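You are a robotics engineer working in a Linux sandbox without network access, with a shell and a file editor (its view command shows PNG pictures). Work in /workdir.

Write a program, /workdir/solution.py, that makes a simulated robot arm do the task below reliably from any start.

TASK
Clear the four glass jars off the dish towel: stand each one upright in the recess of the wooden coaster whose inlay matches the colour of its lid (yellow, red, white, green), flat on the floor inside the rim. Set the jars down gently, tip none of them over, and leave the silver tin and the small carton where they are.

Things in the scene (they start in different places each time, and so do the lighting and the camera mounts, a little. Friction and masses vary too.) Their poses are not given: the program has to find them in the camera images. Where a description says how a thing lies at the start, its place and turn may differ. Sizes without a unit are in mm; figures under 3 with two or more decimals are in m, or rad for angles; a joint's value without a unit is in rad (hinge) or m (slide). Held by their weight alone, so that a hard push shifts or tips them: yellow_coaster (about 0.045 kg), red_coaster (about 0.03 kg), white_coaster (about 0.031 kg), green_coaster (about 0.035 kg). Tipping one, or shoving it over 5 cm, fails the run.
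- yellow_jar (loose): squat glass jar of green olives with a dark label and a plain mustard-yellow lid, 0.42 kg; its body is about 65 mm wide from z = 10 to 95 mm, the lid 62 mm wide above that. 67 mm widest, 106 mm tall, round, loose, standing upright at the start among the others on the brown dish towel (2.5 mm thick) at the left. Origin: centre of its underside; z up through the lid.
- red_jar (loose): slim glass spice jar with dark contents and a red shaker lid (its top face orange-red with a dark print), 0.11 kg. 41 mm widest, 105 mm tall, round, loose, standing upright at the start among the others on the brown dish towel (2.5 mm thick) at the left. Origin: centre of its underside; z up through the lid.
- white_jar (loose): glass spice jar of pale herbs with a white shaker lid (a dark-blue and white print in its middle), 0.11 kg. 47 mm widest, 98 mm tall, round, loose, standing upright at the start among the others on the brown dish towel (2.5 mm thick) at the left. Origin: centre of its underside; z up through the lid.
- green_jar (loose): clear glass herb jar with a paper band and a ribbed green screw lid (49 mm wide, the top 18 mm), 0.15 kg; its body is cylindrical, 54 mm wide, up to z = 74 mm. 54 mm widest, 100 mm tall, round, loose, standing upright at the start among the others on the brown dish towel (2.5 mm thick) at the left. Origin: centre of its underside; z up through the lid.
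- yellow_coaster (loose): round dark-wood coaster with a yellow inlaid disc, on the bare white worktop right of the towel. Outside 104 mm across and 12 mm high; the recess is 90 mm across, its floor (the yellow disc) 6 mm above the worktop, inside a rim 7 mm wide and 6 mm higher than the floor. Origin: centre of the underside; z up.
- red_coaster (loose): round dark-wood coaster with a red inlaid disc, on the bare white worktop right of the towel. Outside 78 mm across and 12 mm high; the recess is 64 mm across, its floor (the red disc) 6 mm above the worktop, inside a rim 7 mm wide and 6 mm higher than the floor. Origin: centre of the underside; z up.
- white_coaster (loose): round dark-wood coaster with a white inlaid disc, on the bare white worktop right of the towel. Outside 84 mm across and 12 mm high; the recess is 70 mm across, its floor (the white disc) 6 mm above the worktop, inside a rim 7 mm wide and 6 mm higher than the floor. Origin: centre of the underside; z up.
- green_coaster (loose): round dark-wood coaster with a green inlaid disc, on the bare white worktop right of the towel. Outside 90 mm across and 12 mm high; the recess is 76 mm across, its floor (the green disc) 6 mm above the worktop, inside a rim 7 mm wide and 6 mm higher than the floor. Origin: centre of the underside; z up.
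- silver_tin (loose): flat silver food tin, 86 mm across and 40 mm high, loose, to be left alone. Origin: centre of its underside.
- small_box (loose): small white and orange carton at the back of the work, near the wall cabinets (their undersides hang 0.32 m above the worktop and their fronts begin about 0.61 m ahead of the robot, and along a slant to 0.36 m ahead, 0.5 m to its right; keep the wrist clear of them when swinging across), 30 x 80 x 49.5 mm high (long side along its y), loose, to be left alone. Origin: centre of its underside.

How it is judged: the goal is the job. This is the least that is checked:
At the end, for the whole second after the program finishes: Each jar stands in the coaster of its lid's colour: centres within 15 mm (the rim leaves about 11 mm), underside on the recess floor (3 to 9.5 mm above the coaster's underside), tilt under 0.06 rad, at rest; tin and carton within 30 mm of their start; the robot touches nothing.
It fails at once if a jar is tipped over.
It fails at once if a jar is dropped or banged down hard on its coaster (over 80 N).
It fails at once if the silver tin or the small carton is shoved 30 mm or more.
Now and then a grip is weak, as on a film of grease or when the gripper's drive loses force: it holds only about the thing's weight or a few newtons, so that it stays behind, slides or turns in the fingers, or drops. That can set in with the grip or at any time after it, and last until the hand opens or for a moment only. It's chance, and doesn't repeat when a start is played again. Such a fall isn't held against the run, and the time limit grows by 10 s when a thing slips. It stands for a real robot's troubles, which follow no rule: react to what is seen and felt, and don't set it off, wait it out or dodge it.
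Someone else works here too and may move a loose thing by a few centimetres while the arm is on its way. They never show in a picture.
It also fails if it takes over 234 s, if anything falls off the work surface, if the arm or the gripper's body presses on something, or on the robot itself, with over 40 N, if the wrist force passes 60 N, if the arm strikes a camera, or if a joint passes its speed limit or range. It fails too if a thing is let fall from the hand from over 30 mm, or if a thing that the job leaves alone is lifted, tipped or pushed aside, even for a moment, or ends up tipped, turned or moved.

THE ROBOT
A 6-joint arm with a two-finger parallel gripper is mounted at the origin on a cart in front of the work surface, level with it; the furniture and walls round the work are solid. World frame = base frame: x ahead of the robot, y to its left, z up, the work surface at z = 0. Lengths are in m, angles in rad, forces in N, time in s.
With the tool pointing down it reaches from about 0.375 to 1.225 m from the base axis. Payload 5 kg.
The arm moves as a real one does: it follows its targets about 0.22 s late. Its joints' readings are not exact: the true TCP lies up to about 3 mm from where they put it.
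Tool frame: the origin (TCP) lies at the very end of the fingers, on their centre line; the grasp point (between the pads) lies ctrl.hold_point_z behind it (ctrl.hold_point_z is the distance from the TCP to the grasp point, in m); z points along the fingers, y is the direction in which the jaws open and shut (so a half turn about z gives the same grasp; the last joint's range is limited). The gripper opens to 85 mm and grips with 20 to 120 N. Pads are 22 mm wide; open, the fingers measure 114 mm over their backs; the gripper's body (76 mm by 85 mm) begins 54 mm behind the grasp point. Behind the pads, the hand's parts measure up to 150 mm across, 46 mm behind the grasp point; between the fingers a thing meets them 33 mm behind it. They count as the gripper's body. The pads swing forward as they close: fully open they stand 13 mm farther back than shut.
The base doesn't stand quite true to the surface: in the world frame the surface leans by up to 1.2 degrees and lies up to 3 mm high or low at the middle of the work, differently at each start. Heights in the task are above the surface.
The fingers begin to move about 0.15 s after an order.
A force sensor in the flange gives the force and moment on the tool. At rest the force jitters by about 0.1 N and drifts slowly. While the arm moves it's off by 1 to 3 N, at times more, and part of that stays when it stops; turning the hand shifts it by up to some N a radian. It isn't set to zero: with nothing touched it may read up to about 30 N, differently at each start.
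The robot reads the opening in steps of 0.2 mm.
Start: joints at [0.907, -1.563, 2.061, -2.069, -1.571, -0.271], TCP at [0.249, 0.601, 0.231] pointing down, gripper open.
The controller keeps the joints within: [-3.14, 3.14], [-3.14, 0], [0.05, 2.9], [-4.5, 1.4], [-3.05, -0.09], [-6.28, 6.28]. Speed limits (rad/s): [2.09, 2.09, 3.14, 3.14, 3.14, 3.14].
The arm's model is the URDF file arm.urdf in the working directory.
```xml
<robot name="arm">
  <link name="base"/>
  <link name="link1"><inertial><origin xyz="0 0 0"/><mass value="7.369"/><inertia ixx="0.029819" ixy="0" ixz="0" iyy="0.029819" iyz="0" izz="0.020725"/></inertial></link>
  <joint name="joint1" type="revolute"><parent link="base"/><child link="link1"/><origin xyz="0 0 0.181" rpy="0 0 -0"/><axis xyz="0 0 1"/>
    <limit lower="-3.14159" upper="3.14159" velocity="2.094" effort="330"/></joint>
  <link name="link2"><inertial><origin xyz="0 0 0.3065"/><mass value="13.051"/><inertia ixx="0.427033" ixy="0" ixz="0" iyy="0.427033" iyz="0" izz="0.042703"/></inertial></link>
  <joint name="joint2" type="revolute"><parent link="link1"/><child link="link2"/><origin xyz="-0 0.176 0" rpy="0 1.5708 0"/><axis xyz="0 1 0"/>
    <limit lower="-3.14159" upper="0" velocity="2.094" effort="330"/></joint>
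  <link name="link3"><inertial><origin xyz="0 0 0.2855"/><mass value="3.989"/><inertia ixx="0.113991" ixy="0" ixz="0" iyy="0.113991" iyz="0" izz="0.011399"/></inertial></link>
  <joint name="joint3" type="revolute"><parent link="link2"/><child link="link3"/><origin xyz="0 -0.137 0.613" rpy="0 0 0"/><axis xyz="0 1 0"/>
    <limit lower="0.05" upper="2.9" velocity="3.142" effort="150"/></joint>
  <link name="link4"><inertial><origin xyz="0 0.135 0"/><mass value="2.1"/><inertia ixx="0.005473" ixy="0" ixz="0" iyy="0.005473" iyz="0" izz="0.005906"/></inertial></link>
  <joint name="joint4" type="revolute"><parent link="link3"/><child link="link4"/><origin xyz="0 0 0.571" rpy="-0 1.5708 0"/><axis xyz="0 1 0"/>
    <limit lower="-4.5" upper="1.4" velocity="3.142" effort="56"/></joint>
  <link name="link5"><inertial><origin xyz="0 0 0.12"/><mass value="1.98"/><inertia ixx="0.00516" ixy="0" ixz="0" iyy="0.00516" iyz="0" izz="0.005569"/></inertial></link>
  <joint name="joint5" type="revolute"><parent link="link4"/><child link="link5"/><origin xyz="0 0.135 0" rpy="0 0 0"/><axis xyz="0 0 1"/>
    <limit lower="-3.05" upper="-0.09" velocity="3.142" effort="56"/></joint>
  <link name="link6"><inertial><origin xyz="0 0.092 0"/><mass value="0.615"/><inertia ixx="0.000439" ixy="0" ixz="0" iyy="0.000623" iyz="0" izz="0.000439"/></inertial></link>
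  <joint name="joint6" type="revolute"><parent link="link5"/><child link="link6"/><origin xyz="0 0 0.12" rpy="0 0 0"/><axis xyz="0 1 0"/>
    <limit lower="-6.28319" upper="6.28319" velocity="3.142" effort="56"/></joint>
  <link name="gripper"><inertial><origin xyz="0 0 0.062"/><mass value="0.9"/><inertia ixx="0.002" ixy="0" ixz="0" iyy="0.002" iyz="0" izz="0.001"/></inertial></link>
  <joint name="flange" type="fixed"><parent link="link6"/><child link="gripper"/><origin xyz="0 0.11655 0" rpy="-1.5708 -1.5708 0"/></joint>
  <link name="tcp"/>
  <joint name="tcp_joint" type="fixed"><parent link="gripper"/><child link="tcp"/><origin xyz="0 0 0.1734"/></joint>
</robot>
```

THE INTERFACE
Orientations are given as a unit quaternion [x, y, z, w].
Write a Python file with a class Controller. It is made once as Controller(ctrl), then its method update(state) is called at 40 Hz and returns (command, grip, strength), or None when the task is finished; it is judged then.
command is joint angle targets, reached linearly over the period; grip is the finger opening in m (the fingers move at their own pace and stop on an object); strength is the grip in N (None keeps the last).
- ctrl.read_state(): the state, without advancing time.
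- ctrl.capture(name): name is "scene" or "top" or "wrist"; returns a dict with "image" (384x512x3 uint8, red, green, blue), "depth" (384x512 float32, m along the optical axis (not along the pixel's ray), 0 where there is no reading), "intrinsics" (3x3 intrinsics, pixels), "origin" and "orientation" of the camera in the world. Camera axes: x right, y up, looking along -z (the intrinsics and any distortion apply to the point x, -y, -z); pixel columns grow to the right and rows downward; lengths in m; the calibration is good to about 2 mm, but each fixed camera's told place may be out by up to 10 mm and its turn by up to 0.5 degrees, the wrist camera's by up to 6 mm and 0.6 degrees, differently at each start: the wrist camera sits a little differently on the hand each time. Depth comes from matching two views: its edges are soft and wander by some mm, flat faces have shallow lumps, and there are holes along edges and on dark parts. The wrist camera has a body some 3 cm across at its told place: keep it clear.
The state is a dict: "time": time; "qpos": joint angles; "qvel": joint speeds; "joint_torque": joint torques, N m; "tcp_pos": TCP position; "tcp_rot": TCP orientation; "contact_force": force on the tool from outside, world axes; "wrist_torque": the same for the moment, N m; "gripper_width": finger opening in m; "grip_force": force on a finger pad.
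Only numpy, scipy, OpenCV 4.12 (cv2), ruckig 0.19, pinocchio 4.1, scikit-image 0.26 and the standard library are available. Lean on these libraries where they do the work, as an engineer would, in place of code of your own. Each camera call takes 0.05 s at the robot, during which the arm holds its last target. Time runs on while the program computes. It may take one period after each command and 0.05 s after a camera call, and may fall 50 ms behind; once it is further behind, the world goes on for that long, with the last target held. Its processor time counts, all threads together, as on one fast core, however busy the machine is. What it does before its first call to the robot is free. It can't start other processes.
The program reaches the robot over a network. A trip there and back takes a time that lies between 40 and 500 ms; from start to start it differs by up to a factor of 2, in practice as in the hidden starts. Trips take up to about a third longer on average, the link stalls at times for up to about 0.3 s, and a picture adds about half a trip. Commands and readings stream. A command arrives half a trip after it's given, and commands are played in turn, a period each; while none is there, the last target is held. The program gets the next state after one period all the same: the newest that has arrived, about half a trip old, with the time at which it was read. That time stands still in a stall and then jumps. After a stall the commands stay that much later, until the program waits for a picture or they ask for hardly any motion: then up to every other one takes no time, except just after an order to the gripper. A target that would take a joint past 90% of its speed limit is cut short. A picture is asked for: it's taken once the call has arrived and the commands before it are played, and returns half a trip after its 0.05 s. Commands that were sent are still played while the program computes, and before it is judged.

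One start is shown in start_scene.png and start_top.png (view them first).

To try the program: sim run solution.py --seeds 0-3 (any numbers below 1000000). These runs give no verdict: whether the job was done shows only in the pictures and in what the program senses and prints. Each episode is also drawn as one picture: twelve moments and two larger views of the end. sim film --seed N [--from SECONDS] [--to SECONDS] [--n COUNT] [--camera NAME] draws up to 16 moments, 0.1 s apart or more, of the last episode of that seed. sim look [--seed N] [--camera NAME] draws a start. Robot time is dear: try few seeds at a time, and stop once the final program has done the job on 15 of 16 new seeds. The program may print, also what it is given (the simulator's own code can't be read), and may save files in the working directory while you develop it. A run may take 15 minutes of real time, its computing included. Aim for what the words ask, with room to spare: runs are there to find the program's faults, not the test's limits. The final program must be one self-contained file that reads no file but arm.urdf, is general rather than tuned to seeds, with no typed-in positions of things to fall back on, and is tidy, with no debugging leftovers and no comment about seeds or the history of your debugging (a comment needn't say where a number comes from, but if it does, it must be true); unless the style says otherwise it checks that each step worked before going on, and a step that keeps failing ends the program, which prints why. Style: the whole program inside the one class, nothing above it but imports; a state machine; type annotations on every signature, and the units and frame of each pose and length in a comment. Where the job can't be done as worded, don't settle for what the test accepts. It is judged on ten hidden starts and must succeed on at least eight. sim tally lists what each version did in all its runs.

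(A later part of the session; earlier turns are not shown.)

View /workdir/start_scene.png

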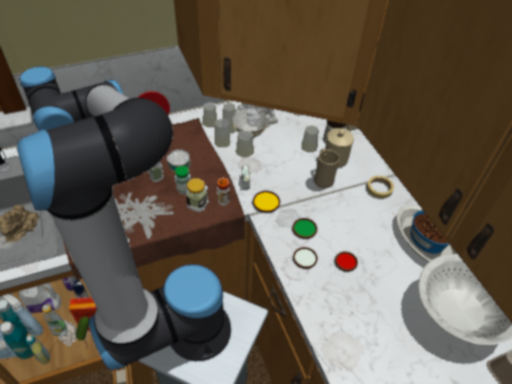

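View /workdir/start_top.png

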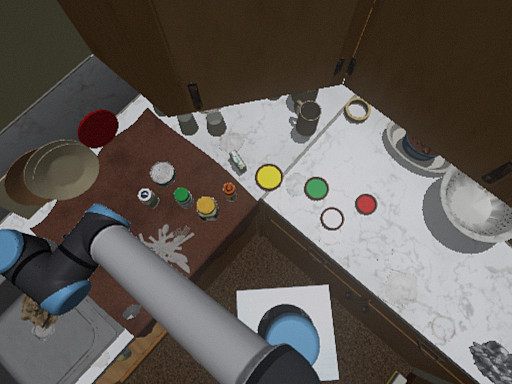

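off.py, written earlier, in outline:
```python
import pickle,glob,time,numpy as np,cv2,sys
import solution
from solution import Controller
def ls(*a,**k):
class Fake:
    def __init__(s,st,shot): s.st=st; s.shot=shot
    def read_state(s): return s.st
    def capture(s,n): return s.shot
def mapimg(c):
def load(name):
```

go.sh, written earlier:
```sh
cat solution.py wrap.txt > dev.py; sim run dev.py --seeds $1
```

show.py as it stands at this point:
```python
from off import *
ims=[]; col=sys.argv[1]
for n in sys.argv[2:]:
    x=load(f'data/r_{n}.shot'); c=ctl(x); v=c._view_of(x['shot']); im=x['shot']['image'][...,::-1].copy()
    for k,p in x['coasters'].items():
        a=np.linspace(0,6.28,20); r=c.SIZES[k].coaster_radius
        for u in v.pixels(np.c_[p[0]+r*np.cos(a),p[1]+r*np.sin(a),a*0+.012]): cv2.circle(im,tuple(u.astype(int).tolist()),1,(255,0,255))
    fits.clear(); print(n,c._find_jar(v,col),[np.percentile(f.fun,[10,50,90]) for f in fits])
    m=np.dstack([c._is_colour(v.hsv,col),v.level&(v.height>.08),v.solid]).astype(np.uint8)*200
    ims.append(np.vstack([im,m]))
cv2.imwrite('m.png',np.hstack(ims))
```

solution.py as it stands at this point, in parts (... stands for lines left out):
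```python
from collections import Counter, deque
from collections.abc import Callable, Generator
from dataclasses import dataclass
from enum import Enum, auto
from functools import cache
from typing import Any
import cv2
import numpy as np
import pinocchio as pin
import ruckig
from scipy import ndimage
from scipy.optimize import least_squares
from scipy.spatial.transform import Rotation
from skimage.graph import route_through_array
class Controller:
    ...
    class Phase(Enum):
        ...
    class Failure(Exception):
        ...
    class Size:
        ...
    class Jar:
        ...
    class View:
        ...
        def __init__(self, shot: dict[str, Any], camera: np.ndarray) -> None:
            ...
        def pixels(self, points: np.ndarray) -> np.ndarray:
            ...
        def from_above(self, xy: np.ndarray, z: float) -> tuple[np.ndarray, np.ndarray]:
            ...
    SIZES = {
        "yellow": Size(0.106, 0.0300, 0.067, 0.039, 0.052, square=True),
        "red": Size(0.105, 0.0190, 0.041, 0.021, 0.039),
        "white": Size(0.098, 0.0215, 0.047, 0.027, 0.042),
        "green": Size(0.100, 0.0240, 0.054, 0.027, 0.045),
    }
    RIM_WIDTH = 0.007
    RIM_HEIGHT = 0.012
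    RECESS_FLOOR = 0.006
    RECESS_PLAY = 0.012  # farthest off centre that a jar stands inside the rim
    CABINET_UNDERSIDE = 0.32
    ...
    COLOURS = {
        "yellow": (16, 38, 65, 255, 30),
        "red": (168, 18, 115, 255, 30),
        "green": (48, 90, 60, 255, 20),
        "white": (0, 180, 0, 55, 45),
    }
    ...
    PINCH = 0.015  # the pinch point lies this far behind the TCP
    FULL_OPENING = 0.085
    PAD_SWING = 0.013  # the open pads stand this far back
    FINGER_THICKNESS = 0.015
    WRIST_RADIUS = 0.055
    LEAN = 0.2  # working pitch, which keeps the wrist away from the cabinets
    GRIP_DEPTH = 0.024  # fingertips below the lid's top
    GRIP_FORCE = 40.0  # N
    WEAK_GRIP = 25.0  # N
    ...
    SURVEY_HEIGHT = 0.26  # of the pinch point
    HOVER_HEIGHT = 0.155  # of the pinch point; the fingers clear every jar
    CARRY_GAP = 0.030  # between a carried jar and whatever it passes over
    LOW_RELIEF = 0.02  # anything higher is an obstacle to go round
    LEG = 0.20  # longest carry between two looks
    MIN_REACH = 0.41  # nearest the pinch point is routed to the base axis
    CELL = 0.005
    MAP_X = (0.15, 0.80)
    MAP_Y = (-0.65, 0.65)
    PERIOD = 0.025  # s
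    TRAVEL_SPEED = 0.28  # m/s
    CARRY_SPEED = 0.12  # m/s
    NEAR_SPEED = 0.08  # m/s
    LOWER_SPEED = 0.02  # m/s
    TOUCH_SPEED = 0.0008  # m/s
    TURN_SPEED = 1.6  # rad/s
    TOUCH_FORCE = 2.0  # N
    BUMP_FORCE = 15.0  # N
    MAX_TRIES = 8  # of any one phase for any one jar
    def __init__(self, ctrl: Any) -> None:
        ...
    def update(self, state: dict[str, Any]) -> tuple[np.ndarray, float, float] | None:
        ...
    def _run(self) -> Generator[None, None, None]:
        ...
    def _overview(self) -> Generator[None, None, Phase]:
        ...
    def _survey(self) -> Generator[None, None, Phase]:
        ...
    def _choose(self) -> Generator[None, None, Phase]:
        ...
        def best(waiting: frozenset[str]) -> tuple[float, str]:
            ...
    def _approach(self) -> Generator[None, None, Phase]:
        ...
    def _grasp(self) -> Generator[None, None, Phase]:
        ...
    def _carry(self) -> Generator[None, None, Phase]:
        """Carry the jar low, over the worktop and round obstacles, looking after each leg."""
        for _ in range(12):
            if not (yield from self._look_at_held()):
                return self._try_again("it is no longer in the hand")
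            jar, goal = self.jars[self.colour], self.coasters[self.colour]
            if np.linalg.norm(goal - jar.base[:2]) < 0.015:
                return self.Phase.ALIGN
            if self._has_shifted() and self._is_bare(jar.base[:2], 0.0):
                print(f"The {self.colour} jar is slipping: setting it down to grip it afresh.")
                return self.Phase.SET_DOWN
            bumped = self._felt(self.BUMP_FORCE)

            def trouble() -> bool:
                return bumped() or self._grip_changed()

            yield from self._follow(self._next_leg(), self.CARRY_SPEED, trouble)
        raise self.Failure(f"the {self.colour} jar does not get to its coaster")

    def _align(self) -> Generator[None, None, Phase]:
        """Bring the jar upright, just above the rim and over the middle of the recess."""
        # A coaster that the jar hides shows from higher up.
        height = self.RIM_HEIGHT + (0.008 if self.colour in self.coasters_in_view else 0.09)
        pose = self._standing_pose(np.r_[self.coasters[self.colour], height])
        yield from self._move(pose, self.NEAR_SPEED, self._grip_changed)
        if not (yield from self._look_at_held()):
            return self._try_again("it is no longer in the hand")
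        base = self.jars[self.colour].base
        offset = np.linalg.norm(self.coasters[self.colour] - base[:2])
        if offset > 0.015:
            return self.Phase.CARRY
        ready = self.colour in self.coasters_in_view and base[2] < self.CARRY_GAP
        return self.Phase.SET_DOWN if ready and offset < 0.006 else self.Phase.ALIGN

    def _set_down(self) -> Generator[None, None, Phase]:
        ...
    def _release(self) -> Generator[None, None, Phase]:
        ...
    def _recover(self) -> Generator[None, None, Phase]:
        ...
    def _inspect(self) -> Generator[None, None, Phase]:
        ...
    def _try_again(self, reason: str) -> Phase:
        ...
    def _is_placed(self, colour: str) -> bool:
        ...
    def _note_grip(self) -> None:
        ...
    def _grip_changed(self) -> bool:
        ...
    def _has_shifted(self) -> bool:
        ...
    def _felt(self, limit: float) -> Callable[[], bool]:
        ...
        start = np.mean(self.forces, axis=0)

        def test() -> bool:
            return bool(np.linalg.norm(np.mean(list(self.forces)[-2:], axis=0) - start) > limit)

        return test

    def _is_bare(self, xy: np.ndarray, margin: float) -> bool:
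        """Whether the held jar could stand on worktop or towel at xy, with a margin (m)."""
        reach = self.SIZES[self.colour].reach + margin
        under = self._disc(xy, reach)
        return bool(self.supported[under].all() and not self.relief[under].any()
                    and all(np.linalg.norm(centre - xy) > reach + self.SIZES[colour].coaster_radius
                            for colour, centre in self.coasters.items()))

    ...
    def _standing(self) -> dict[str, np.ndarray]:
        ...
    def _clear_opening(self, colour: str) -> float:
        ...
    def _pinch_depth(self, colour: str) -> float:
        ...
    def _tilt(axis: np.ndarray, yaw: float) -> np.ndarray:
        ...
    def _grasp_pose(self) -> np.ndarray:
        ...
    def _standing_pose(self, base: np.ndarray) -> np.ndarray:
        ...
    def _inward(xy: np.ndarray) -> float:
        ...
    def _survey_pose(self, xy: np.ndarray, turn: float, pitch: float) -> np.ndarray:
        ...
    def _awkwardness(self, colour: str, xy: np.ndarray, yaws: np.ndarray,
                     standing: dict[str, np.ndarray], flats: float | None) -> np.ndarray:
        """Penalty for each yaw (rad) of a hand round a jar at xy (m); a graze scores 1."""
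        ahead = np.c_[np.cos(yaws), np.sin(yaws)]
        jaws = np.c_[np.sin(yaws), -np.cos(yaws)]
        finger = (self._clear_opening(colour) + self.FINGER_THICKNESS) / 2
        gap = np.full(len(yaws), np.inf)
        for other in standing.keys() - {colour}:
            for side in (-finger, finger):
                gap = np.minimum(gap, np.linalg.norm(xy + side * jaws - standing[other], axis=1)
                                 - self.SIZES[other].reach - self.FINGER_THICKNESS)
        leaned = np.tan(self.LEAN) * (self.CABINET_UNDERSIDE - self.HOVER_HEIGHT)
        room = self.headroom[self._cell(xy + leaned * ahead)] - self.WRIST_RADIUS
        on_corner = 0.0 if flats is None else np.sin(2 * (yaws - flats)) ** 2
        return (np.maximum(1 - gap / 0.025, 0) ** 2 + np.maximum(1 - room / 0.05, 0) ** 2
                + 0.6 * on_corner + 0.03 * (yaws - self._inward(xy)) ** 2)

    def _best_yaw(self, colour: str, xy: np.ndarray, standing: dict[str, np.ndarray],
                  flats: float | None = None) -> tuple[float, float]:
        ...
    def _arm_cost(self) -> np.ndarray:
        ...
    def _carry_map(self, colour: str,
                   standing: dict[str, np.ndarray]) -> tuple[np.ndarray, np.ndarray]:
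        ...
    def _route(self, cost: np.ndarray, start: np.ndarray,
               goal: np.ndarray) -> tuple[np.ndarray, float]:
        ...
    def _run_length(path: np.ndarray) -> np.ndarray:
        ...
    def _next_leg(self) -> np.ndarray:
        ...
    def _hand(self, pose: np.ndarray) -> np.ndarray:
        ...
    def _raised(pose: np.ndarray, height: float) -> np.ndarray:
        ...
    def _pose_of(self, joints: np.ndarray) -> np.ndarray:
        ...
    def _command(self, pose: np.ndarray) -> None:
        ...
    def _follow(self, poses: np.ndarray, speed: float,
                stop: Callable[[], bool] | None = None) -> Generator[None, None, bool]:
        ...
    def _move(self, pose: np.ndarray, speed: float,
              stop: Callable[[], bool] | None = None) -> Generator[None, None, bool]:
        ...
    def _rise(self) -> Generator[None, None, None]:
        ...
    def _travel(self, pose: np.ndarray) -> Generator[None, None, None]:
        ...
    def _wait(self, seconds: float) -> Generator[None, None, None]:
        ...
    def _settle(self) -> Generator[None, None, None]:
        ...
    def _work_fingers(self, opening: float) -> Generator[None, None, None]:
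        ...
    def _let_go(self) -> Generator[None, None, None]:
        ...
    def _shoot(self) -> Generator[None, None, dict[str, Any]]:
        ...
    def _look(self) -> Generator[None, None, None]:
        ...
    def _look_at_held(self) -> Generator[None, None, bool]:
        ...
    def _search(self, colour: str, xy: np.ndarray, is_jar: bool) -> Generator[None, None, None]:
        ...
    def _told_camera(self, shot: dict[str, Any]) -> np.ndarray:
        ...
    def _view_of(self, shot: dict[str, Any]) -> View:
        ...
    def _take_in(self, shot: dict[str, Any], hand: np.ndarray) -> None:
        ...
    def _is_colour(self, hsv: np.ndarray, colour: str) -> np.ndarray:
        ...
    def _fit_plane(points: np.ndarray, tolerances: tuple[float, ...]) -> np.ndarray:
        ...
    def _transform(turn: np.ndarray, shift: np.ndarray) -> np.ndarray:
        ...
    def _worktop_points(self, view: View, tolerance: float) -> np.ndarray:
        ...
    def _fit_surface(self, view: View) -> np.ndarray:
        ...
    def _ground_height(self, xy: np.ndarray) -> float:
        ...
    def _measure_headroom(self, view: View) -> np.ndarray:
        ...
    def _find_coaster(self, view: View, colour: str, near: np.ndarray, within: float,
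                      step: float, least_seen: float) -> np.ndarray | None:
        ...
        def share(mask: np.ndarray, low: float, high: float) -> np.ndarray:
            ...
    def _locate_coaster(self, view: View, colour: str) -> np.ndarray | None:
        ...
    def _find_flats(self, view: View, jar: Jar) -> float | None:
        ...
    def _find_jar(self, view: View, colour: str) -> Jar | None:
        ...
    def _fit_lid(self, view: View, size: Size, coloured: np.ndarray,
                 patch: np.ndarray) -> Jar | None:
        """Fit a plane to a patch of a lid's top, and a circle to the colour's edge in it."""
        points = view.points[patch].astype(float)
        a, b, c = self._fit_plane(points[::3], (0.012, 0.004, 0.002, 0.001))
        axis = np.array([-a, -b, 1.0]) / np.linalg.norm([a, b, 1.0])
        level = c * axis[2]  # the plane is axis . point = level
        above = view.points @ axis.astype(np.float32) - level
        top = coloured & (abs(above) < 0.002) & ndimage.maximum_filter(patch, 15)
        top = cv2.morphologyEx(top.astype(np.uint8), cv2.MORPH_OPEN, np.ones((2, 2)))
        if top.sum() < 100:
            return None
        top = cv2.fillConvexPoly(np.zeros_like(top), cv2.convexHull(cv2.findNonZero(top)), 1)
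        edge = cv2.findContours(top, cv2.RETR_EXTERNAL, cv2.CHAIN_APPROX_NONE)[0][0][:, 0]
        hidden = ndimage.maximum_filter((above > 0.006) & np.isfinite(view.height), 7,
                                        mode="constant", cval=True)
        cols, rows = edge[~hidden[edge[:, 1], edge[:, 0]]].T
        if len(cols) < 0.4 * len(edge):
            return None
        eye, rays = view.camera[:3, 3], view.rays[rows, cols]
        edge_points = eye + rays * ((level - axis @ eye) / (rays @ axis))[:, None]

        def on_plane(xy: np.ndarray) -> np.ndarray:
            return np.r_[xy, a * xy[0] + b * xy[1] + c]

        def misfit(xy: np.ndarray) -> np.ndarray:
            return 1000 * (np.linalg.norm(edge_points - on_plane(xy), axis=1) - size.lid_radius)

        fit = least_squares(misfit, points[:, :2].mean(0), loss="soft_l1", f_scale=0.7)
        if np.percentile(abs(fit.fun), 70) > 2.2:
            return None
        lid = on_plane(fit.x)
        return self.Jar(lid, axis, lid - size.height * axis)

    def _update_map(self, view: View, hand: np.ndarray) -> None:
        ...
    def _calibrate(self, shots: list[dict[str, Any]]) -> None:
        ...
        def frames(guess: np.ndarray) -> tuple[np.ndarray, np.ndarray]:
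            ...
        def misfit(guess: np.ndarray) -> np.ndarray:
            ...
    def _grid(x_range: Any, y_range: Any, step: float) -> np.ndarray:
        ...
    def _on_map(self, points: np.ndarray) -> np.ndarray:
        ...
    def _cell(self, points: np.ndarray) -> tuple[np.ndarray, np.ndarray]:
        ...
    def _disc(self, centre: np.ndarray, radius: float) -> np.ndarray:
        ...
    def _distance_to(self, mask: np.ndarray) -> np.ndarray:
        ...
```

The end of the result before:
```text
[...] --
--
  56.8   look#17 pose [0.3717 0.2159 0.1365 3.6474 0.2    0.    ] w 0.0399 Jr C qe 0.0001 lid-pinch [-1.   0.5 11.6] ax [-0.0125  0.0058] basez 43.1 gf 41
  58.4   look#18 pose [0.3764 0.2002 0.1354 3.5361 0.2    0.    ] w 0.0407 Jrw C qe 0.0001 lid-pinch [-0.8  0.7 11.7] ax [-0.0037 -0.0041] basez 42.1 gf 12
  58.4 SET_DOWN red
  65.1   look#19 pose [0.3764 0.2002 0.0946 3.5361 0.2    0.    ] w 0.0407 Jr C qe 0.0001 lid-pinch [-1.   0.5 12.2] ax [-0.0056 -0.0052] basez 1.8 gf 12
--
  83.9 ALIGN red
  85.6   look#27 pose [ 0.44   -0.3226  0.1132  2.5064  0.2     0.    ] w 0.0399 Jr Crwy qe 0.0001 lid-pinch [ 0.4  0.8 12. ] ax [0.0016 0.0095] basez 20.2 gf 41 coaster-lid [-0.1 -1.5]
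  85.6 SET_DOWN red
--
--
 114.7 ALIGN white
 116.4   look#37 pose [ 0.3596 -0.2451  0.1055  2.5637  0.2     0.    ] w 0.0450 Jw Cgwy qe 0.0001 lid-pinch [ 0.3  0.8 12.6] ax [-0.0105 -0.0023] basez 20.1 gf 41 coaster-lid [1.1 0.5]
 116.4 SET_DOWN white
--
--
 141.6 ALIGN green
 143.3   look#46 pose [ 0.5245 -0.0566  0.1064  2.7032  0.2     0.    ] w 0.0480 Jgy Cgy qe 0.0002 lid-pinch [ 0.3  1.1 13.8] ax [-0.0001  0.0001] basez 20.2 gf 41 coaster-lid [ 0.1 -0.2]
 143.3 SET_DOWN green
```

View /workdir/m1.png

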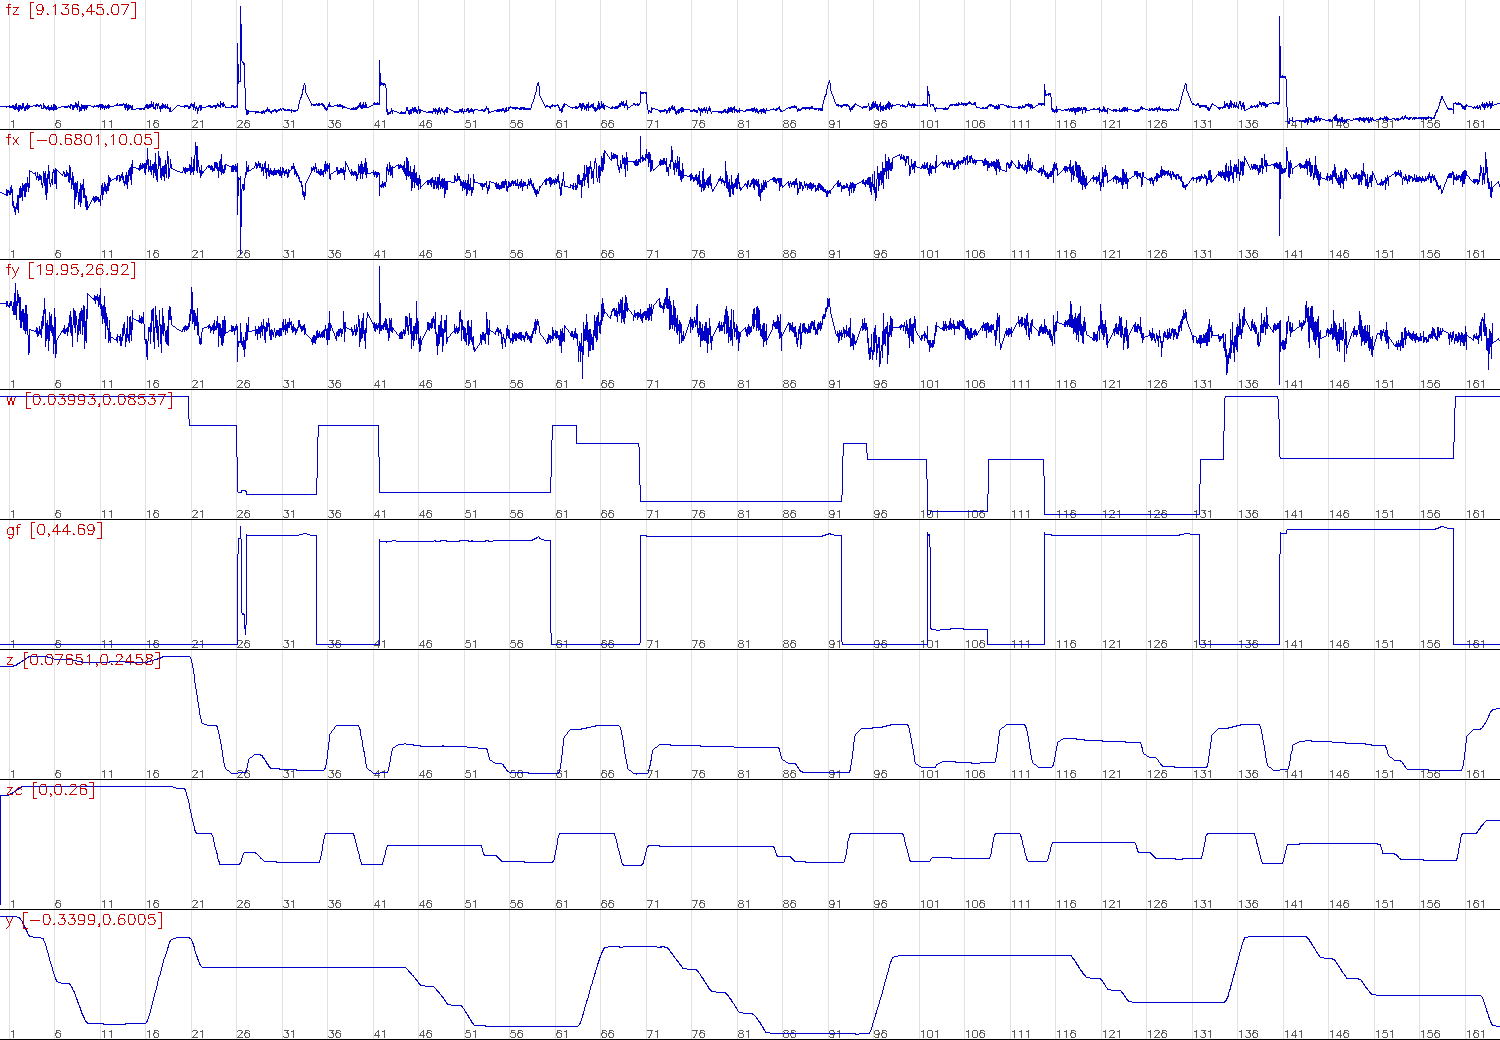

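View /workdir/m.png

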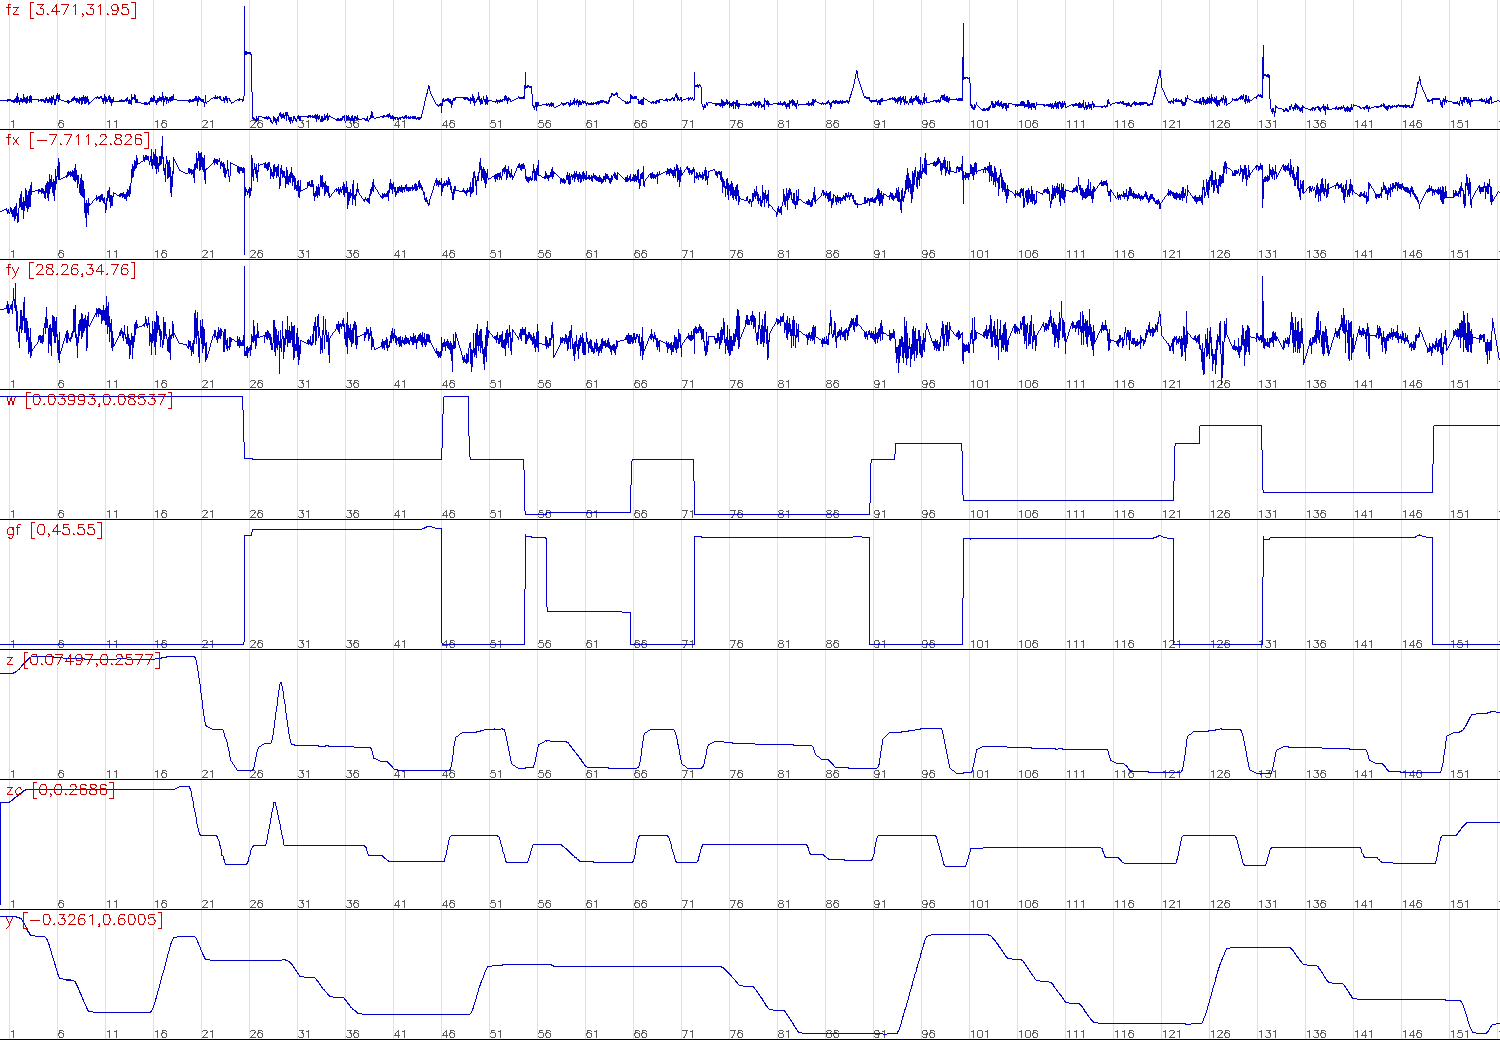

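```bash
cd /workdir; python - <<'E'
s=open('solution.py').read()
a='''        if np.percentile(abs(fit.fun), 70) > 2.2:
            return None
'''
assert a in s
s=s.replace(a,'''        spokes = (edge_points[:, :2] - fit.x)[abs(fit.fun) < 2.5]
        sectors = np.histogram(np.arctan2(spokes[:, 1], spokes[:, 0]), 12, (-np.pi, np.pi))[0]
        if len(spokes) < 0.7 * len(edge_points) or np.count_nonzero(sectors) < 8:
            return None
''')
open('solution.py','w').write(s)
E
OMP_NUM_THREADS=1 python replay.py 12 | grep -E 'miss|jar'
cat > mp.py <<'E'
from off import *
ims=[]
for n in sys.argv[1:]:
    x=load(f'data/r_{n}.shot'); c=ctl(x); c.relief=x['relief']; c.jars={k:c.Jar(*v) for k,v in x['jars'].items()}
    im=mapimg(c); im[c.relief>.06]=(255,0,255); ims.append(np.hstack([cv2.resize(im[::-1,::-1],None,fx=3,fy=3,interpolation=0)[:384],x['shot']['image'][...,::-1]]))
cv2.imwrite('m.png',np.vstack(ims))
E
python mp.py 1799224517421_1 1799224517421_6 1799224517421_8 1799224517421_9
```

View /workdir/m.png

```text
  jump jar 1 yellow [-0.0177 -0.0272  0.0001]
```

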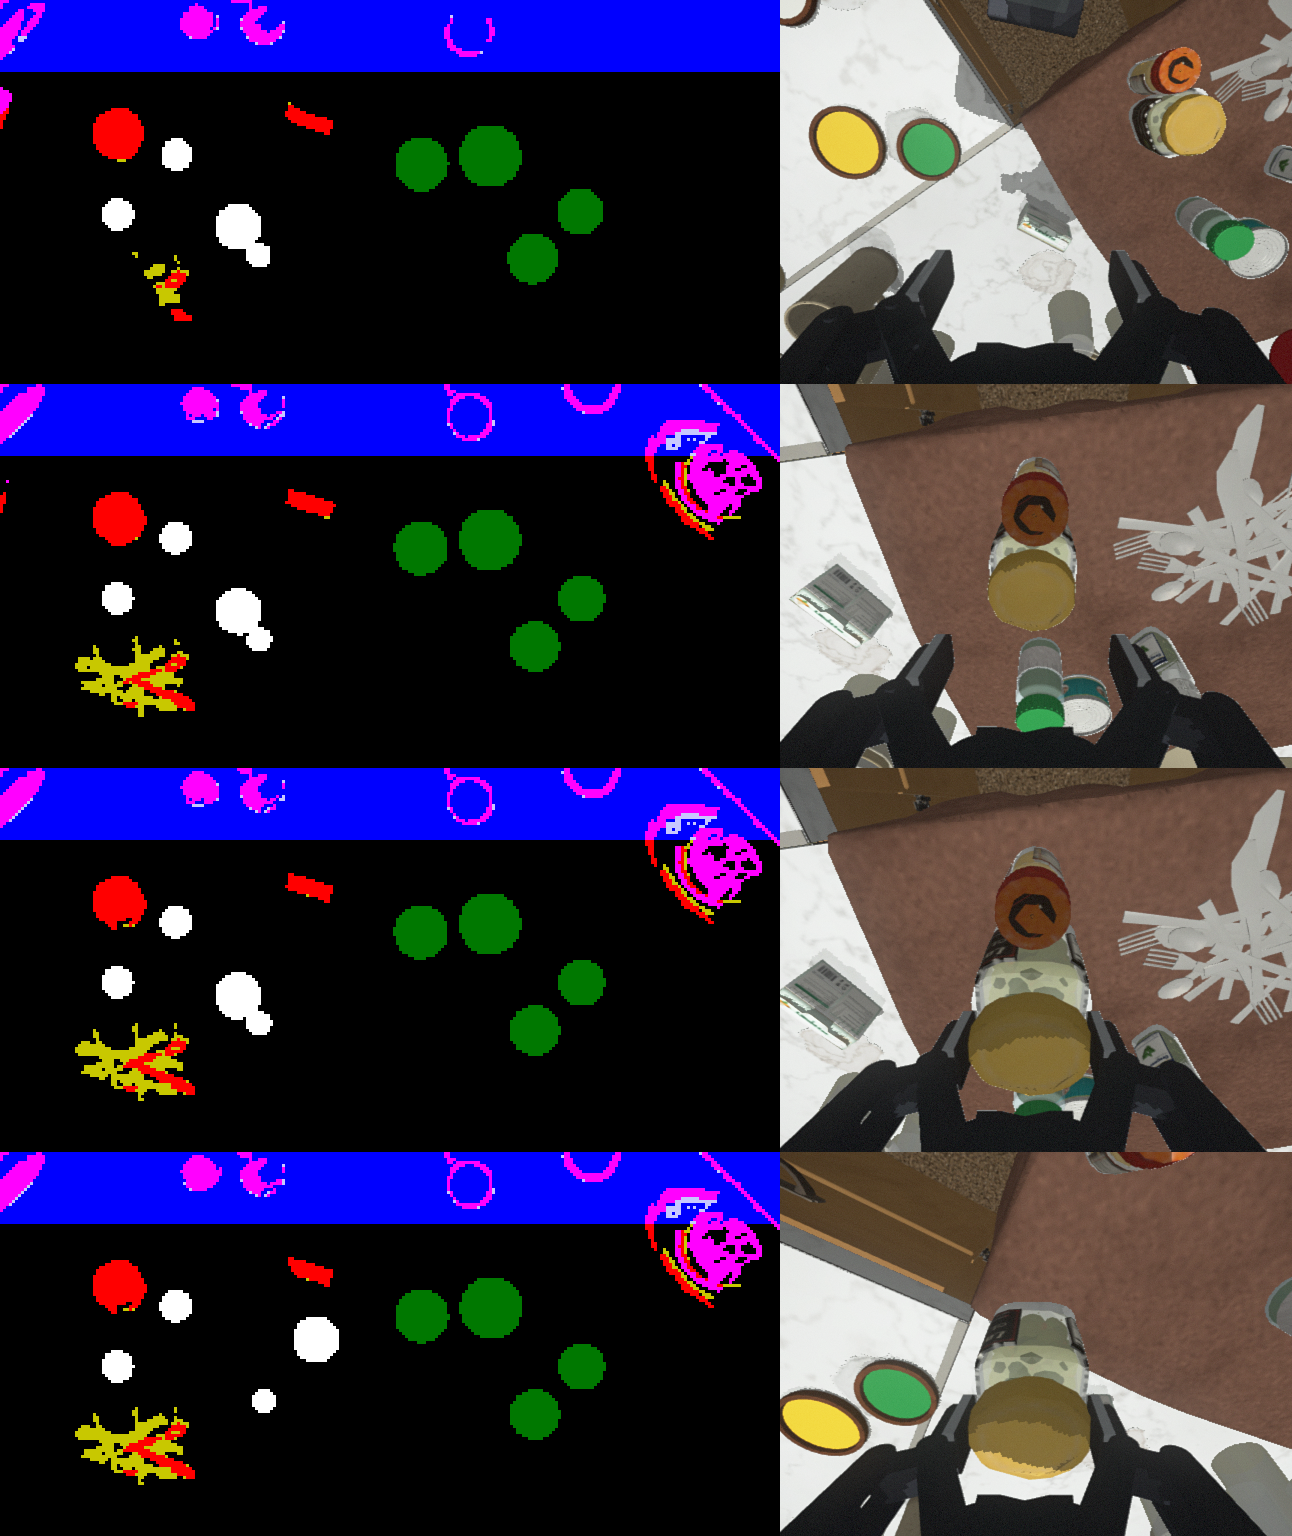

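```bash
cd /workdir; sh go.sh 14,16,20-25 | grep -v drawn
```

```text
seed 14: ran (150.22 s, 1.57 s of it while the program computed)
  peaks (forces smoothed over 0.04 s; joint_speed as a share of its limit): {'wrist_N': 14.12, 'joint_speed': 0.52}
  printed:
    t=27.5 moved coaster red [-0.0055  0.0051] GRASP white
    All four jars stand in their coasters.
    data/r_1799225063130 end {'yellow': ([-0.2, -1.2], 7.0), 'red': ([0.5, 0.6], 6.8), 'green': ([-0.8, -1.0], 6.7), 'white': ([-0.7, -0.4], 6.6)}
seed 16: ran (142.87 s, 1.63 s of it while the program computed)
  peaks (forces smoothed over 0.04 s; joint_speed as a share of its limit): {'wrist_N': 13.26, 'joint_speed': 0.53}; upsets: ['yellow_jar was moved 20 mm at 3.3 s']
  printed:
    All four jars stand in their coasters.
    data/r_1799225077995 end {'yellow': ([0.2, -0.2], 6.4), 'red': ([-0.3, -0.0], 5.4), 'white': ([-1.6, -1.7], 6.3), 'green': ([0.8, 1.7], 5.2)}
seed 20: ran (146.39 s, 1.6 s of it while the program computed)
  peaks (forces smoothed over 0.04 s; joint_speed as a share of its limit): {'wrist_N': 18.53, 'joint_speed': 0.52}; upsets: ['yellow_jar was moved 26 mm at 20.9 s']
  printed:
    t=22.2 moved jar yellow [-0.0215  0.0141 -0.0006] APPROACH red
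    The green jar is slipping: setting it down to grip it afresh.
    All four jars stand in their coasters.
    data/r_1799225073278 end {'red': ([0.3, -0.3], 6.5), 'white': ([-0.6, -2.2], 6.2), 'green': ([0.6, 0.1], 5.9), 'yellow': ([0.6, -1.3], 6.8)}
seed 21: ran (125.14 s, 1.56 s of it while the program computed)
  peaks (forces smoothed over 0.04 s; joint_speed as a share of its limit): {'wrist_N': 12.9, 'joint_speed': 0.53}
  printed:
    t=60.5 moved coaster red [ 0.0057 -0.0041] CARRY white
    All four jars stand in their coasters.
    data/r_1799225052983 end {'yellow': ([0.3, -0.2], 6.4), 'red': ([-0.3, -1.4], 6.4), 'white': ([1.3, 0.2], 5.9), 'green': ([0.9, 1.0], 5.8)}
seed 22: ran (147.58 s, 1.56 s of it while the program computed)
  peaks (forces smoothed over 0.04 s; joint_speed as a share of its limit): {'wrist_N': 16.3, 'joint_speed': 0.52}
  printed:
    All four jars stand in their coasters.
    data/r_1799225266993 end {'red': ([-0.2, -0.5], 6.4), 'green': ([0.9, -0.9], 6.1), 'yellow': ([1.3, -1.0], 6.5), 'white': ([-0.6, 0.4], 5.4)}
seed 23: ran (167.48 s, 2.1 s of it while the program computed)
  peaks (forces smoothed over 0.04 s; joint_speed as a share of its limit): {'wrist_N': 16.5, 'joint_speed': 0.54}; upsets: ['yellow_jar was moved 27 mm at 5.3 s']
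  printed:
    The red jar is slipping: setting it down to grip it afresh.
    All four jars stand in their coasters.
    data/r_1799225298563 end {'yellow': ([-0.4, 0.6], 6.7), 'red': ([0.2, 0.9], 6.8), 'white': ([-2.2, -0.3], 6.4), 'green': ([0.5, -1.4], 5.9)}
seed 24: ran (142.9 s, 1.97 s of it while the program computed)
  peaks (forces smoothed over 0.04 s; joint_speed as a share of its limit): {'wrist_N': 15.33, 'joint_speed': 0.52}; upsets: ['yellow_jar was moved 35 mm at 4.9 s']
  printed:
    t=22.8 moved jar yellow [-0.0332 -0.0156  0.0001] APPROACH white
    All four jars stand in their coasters.
    data/r_1799225267633 end {'yellow': ([1.0, 0.4], 6.4), 'red': ([-1.2, -1.9], 7.5), 'white': ([0.8, 0.6], 6.6), 'green': ([1.6, 0.2], 5.8)}
seed 25: ran (148.72 s, 1.43 s of it while the program computed)
  peaks (forces smoothed over 0.04 s; joint_speed as a share of its limit): {'wrist_N': 13.26, 'joint_speed': 0.53}
  printed:
    All four jars stand in their coasters.
    data/r_1799225309439 end {'yellow': ([1.8, 0.6], 6.3), 'red': ([0.8, 0.4], 5.7), 'white': ([1.0, 1.2], 6.5), 'green': ([0.5, 2.0], 5.6)}
8 run
```

```bash
cd /workdir; python - <<'E'
from off import *
for i in range(0,30):
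    x=load(f'data/r_1799224470394_{i}.shot'); print(i,round(x['t'],1),x['phase'],x['colour'],x['pose'][:3],x['coasters']['green'])
E
python mp.py 1799224470394_10 1799224470394_18 1799224470394_27; OMP_NUM_THREADS=1 python replay.py 8 | grep -E 'miss|jar'
```

View /workdir/m.png

```text
0 17.5 SURVEY  [0.5257 0.4263 0.2552] [ 0.2933 -0.3264]
1 17.5 SURVEY  [0.5257 0.4263 0.2552] [ 0.2933 -0.3264]
2 17.5 SURVEY  [0.5257 0.4263 0.2552] [ 0.2933 -0.3264]
3 17.5 SURVEY  [0.5257 0.4263 0.2552] [ 0.2933 -0.3264]
4 17.5 SURVEY  [0.5257 0.4263 0.2552] [ 0.2933 -0.3264]
5 17.5 SURVEY  [0.5257 0.4263 0.2552] [ 0.2933 -0.3264]
6 20.8 APPROACH yellow [0.4518 0.1937 0.155 ] [ 0.2933 -0.3264]
7 23.1 GRASP yellow [0.4514 0.1929 0.0904] [ 0.2933 -0.3264]
8 25.8 CARRY yellow [0.4514 0.1929 0.1324] [ 0.2933 -0.3264]
9 28.4 CARRY yellow [0.5    0.06   0.1325] [ 0.2933 -0.3264]
10 30.9 CARRY yellow [ 0.487  -0.0738  0.1323] [ 0.2933 -0.3264]
11 32.5 ALIGN yellow [ 0.4886 -0.0743  0.1103] [ 0.2933 -0.3264]
12 38.6 SET_DOWN yellow [ 0.4887 -0.0742  0.096 ] [ 0.2933 -0.3264]
13 41.1 RELEASE yellow [ 0.4887 -0.0742  0.155 ] [ 0.2933 -0.3264]
14 44.2 APPROACH red [0.4775 0.3101 0.155 ] [ 0.2933 -0.3264]
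15 46.4 GRASP red [0.478  0.3099 0.0937] [ 0.2933 -0.3264]
16 49.0 CARRY red [0.478  0.3099 0.1357] [ 0.2933 -0.3264]
17 51.7 CARRY red [0.4801 0.16   0.1356] [ 0.2933 -0.3264]
18 54.4 CARRY red [0.5742 0.0591 0.1355] [ 0.2933 -0.3264]
19 56.0 ALIGN red [0.5758 0.06   0.1135] [ 0.2933 -0.3264]
20 60.6 SET_DOWN red [0.5753 0.06   0.0989] [ 0.2933 -0.3264]
21 63.1 RELEASE red [0.5753 0.06   0.155 ] [ 0.2933 -0.3264]
22 66.0 APPROACH green [0.5084 0.391  0.155 ] [ 0.2933 -0.3264]
23 68.4 GRASP green [0.509  0.3913 0.0859] [ 0.2933 -0.3264]
24 71.0 CARRY green [0.509  0.3913 0.1279] [ 0.2933 -0.3264]
25 74.0 CARRY green [0.4903 0.225  0.1288] [ 0.2933 -0.3264]
26 76.8 CARRY green [0.4931 0.06   0.1286] [ 0.2933 -0.3264]
27 80.4 CARRY green [ 0.4061 -0.07    0.1534] [ 0.3081 -0.3226]
28 83.2 CARRY green [ 0.3888 -0.21    0.1284] [ 0.3084 -0.3231]
29 85.8 CARRY green [ 0.3084 -0.3231  0.1287] [ 0.3087 -0.3234]
  jump jar 6 yellow [-0.0215  0.0141 -0.0006]
  jump jar 45 white [-0.0006 -0.004   0.001 ]
  jump jar 6 yellow [-0.0333 -0.0156  0.0001]
  jump jar 1 yellow [0.0191 0.0172 0.0001]
```

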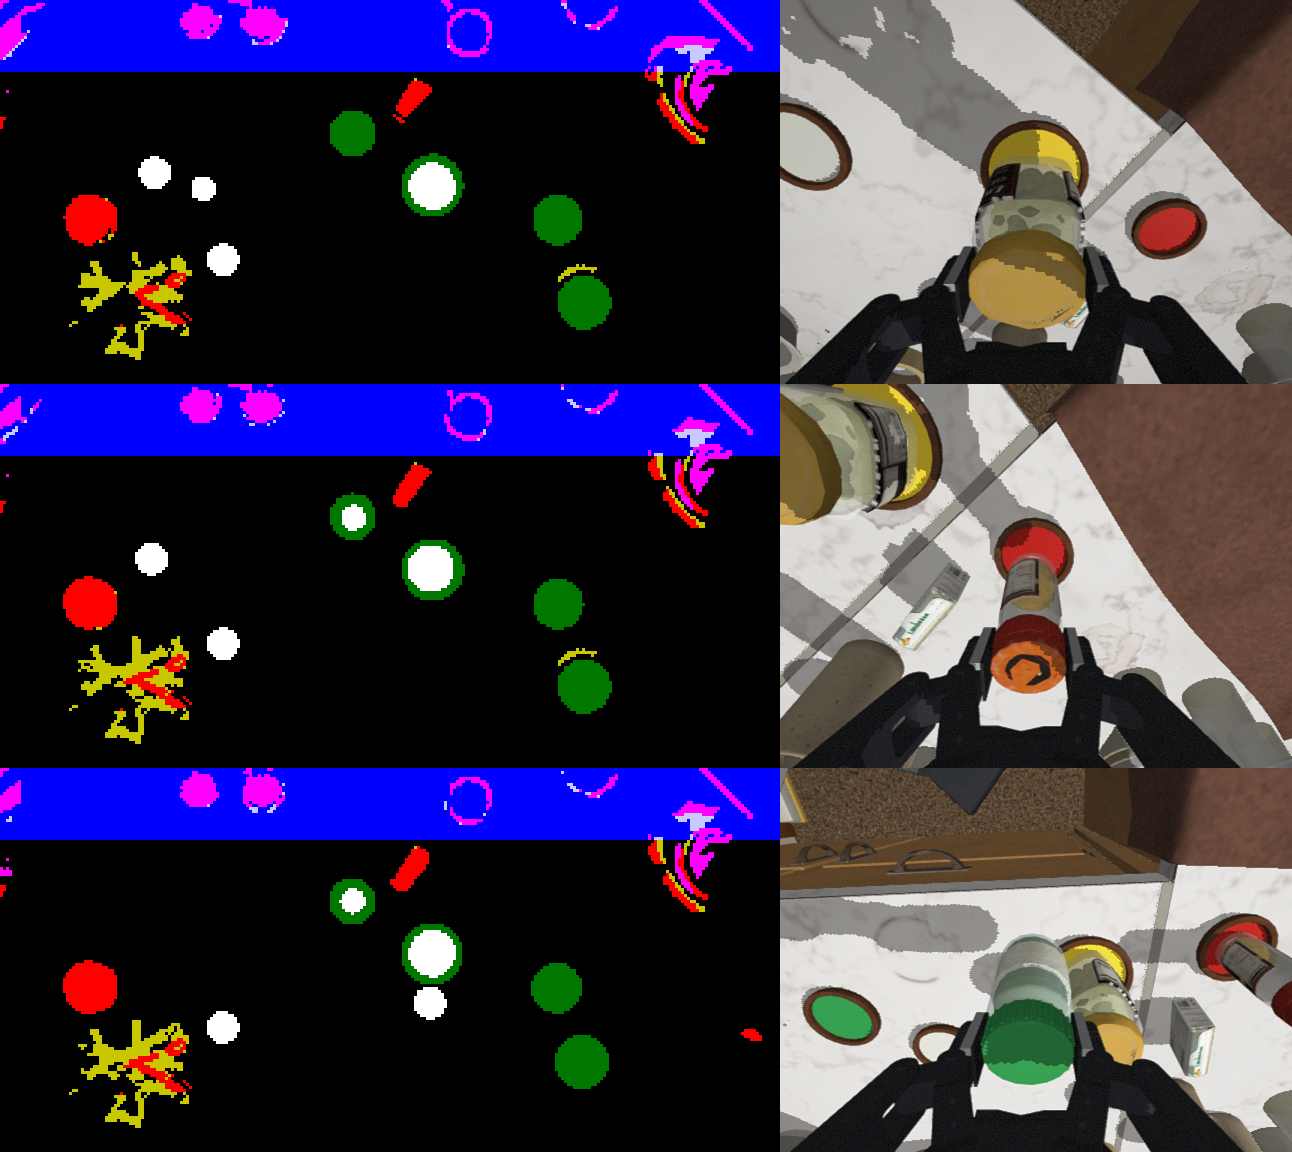

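```bash
cd /workdir; python - <<'E'
s=open('solution.py').read()
def rep(a,b,n=1):
    global s
    assert s.count(a)>=1,a
    s=s.replace(a,b)
rep('''            bumped = self._felt(self.BUMP_FORCE)

            def trouble() -> bool:
                return bumped() or self._grip_changed()

            yield from self._follow(self._next_leg(), self.CARRY_SPEED, trouble)''','''            yield from self._follow(self._next_leg(), self.CARRY_SPEED, self._trouble())''')
rep('''        yield from self._move(pose, self.NEAR_SPEED, self._grip_changed)''','''        yield from self._move(pose, self.NEAR_SPEED, self._trouble())''')
rep('''    def _is_bare(''','''    def _trouble(self) -> Callable[[], bool]:
        """A test for the held jar bumping into something or slipping."""
        bumped = self._felt(self.BUMP_FORCE)

        def test() -> bool:
            return bumped() or self._grip_changed()

        return test

    def _is_bare(''')
rep('''        gap = np.full(len(yaws), np.inf)
        for other in standing.keys() - {colour}:
            for side in (-finger, finger):
                gap = np.minimum(gap, np.linalg.norm(xy + side * jaws - standing[other], axis=1)
                                 - self.SIZES[other].reach - self.FINGER_THICKNESS)
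''','''        fingers = np.array([xy + finger * jaws, xy - finger * jaws])
        gap = self._distance_to(self.relief > 0.06)[self._cell(fingers)]
        for other in standing.keys() - {colour}:
            gap = np.minimum(gap, np.linalg.norm(fingers - standing[other], axis=2)
                             - self.SIZES[other].reach)
        gap = gap.min(axis=0) - self.FINGER_THICKNESS
''')
open('solution.py','w').write(s)
E
cat > inject.txt <<'E'
_Logged=Controller
class Controller(_Logged):
    WHERE=[0.25,0.12,0.05,0.02]
    def update(s,st):
        r=super().update(st)
        if not hasattr(s,'hit'): s.hit=[]; s.n=0
        if r is not None and s.phase.name=='CARRY' and s.colour not in s.hit and np.linalg.norm(s.pose[:2]-s.coasters[s.colour])<s.WHERE[len(s.hit)]:
            s.hit.append(s.colour); s.n=8; s.w=st['gripper_width']+.002; print('inject',s.colour,st['time']); s.say('INJECT')
        if s.n and r is not None: s.n-=1; return r[0],s.w,r[2]
        return r
E
cat solution.py wrap.txt inject.txt > dev2.py; sim run dev2.py --seeds 21-22
```

```text
seed 21: ran (87.96 s, 1.07 s of it while the program computed)
  peaks (forces smoothed over 0.04 s; joint_speed as a share of its limit): {'wrist_N': 7.62, 'joint_speed': 0.53}
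  printed:
    inject green 29.5417
    The white jar is slipping: setting it down to grip it afresh.
    inject white 71.8417
    t=73.7 moved coaster red [ 0.0064 -0.0048] CARRY white
    t=73.7 CARRY Trying the white jar again: it is no longer in the hand.
    Stopped in RECOVER: no upright white jar is to be seen.
    data/r_1799225788153 end {'yellow': ([57.9, 420.8], 2.2), 'red': ([-38.5, 208.7], 1.9), 'white': ([-21.3, 33.0], 42.0), 'green': ([1.2, 1.3], 5.8)}
seed 22: ran (120.47 s, 1.8 s of it while the program computed)
  peaks (forces smoothed over 0.04 s; joint_speed as a share of its limit): {'wrist_N': 16.35, 'joint_speed': 0.52}
  printed:
    inject yellow 34.5417
    inject green 68.7083
    inject red 102.65
    t=104.6 CARRY Trying the red jar again: it is no longer in the hand.
    Stopped in RECOVER: no upright red jar is to be seen.
    data/r_1799225823905 end {'red': ([-1.5, 5.5], 42.0), 'green': ([1.9, -1.3], 6.5), 'yellow': ([1.5, -1.1], 6.7), 'white': ([-169.0, 249.3], 0.9)}
seed 21 drawn, picture: /workdir/pics/film_28_21.png
seed 22 drawn, picture: /workdir/pics/film_28_22.png
2 run
```

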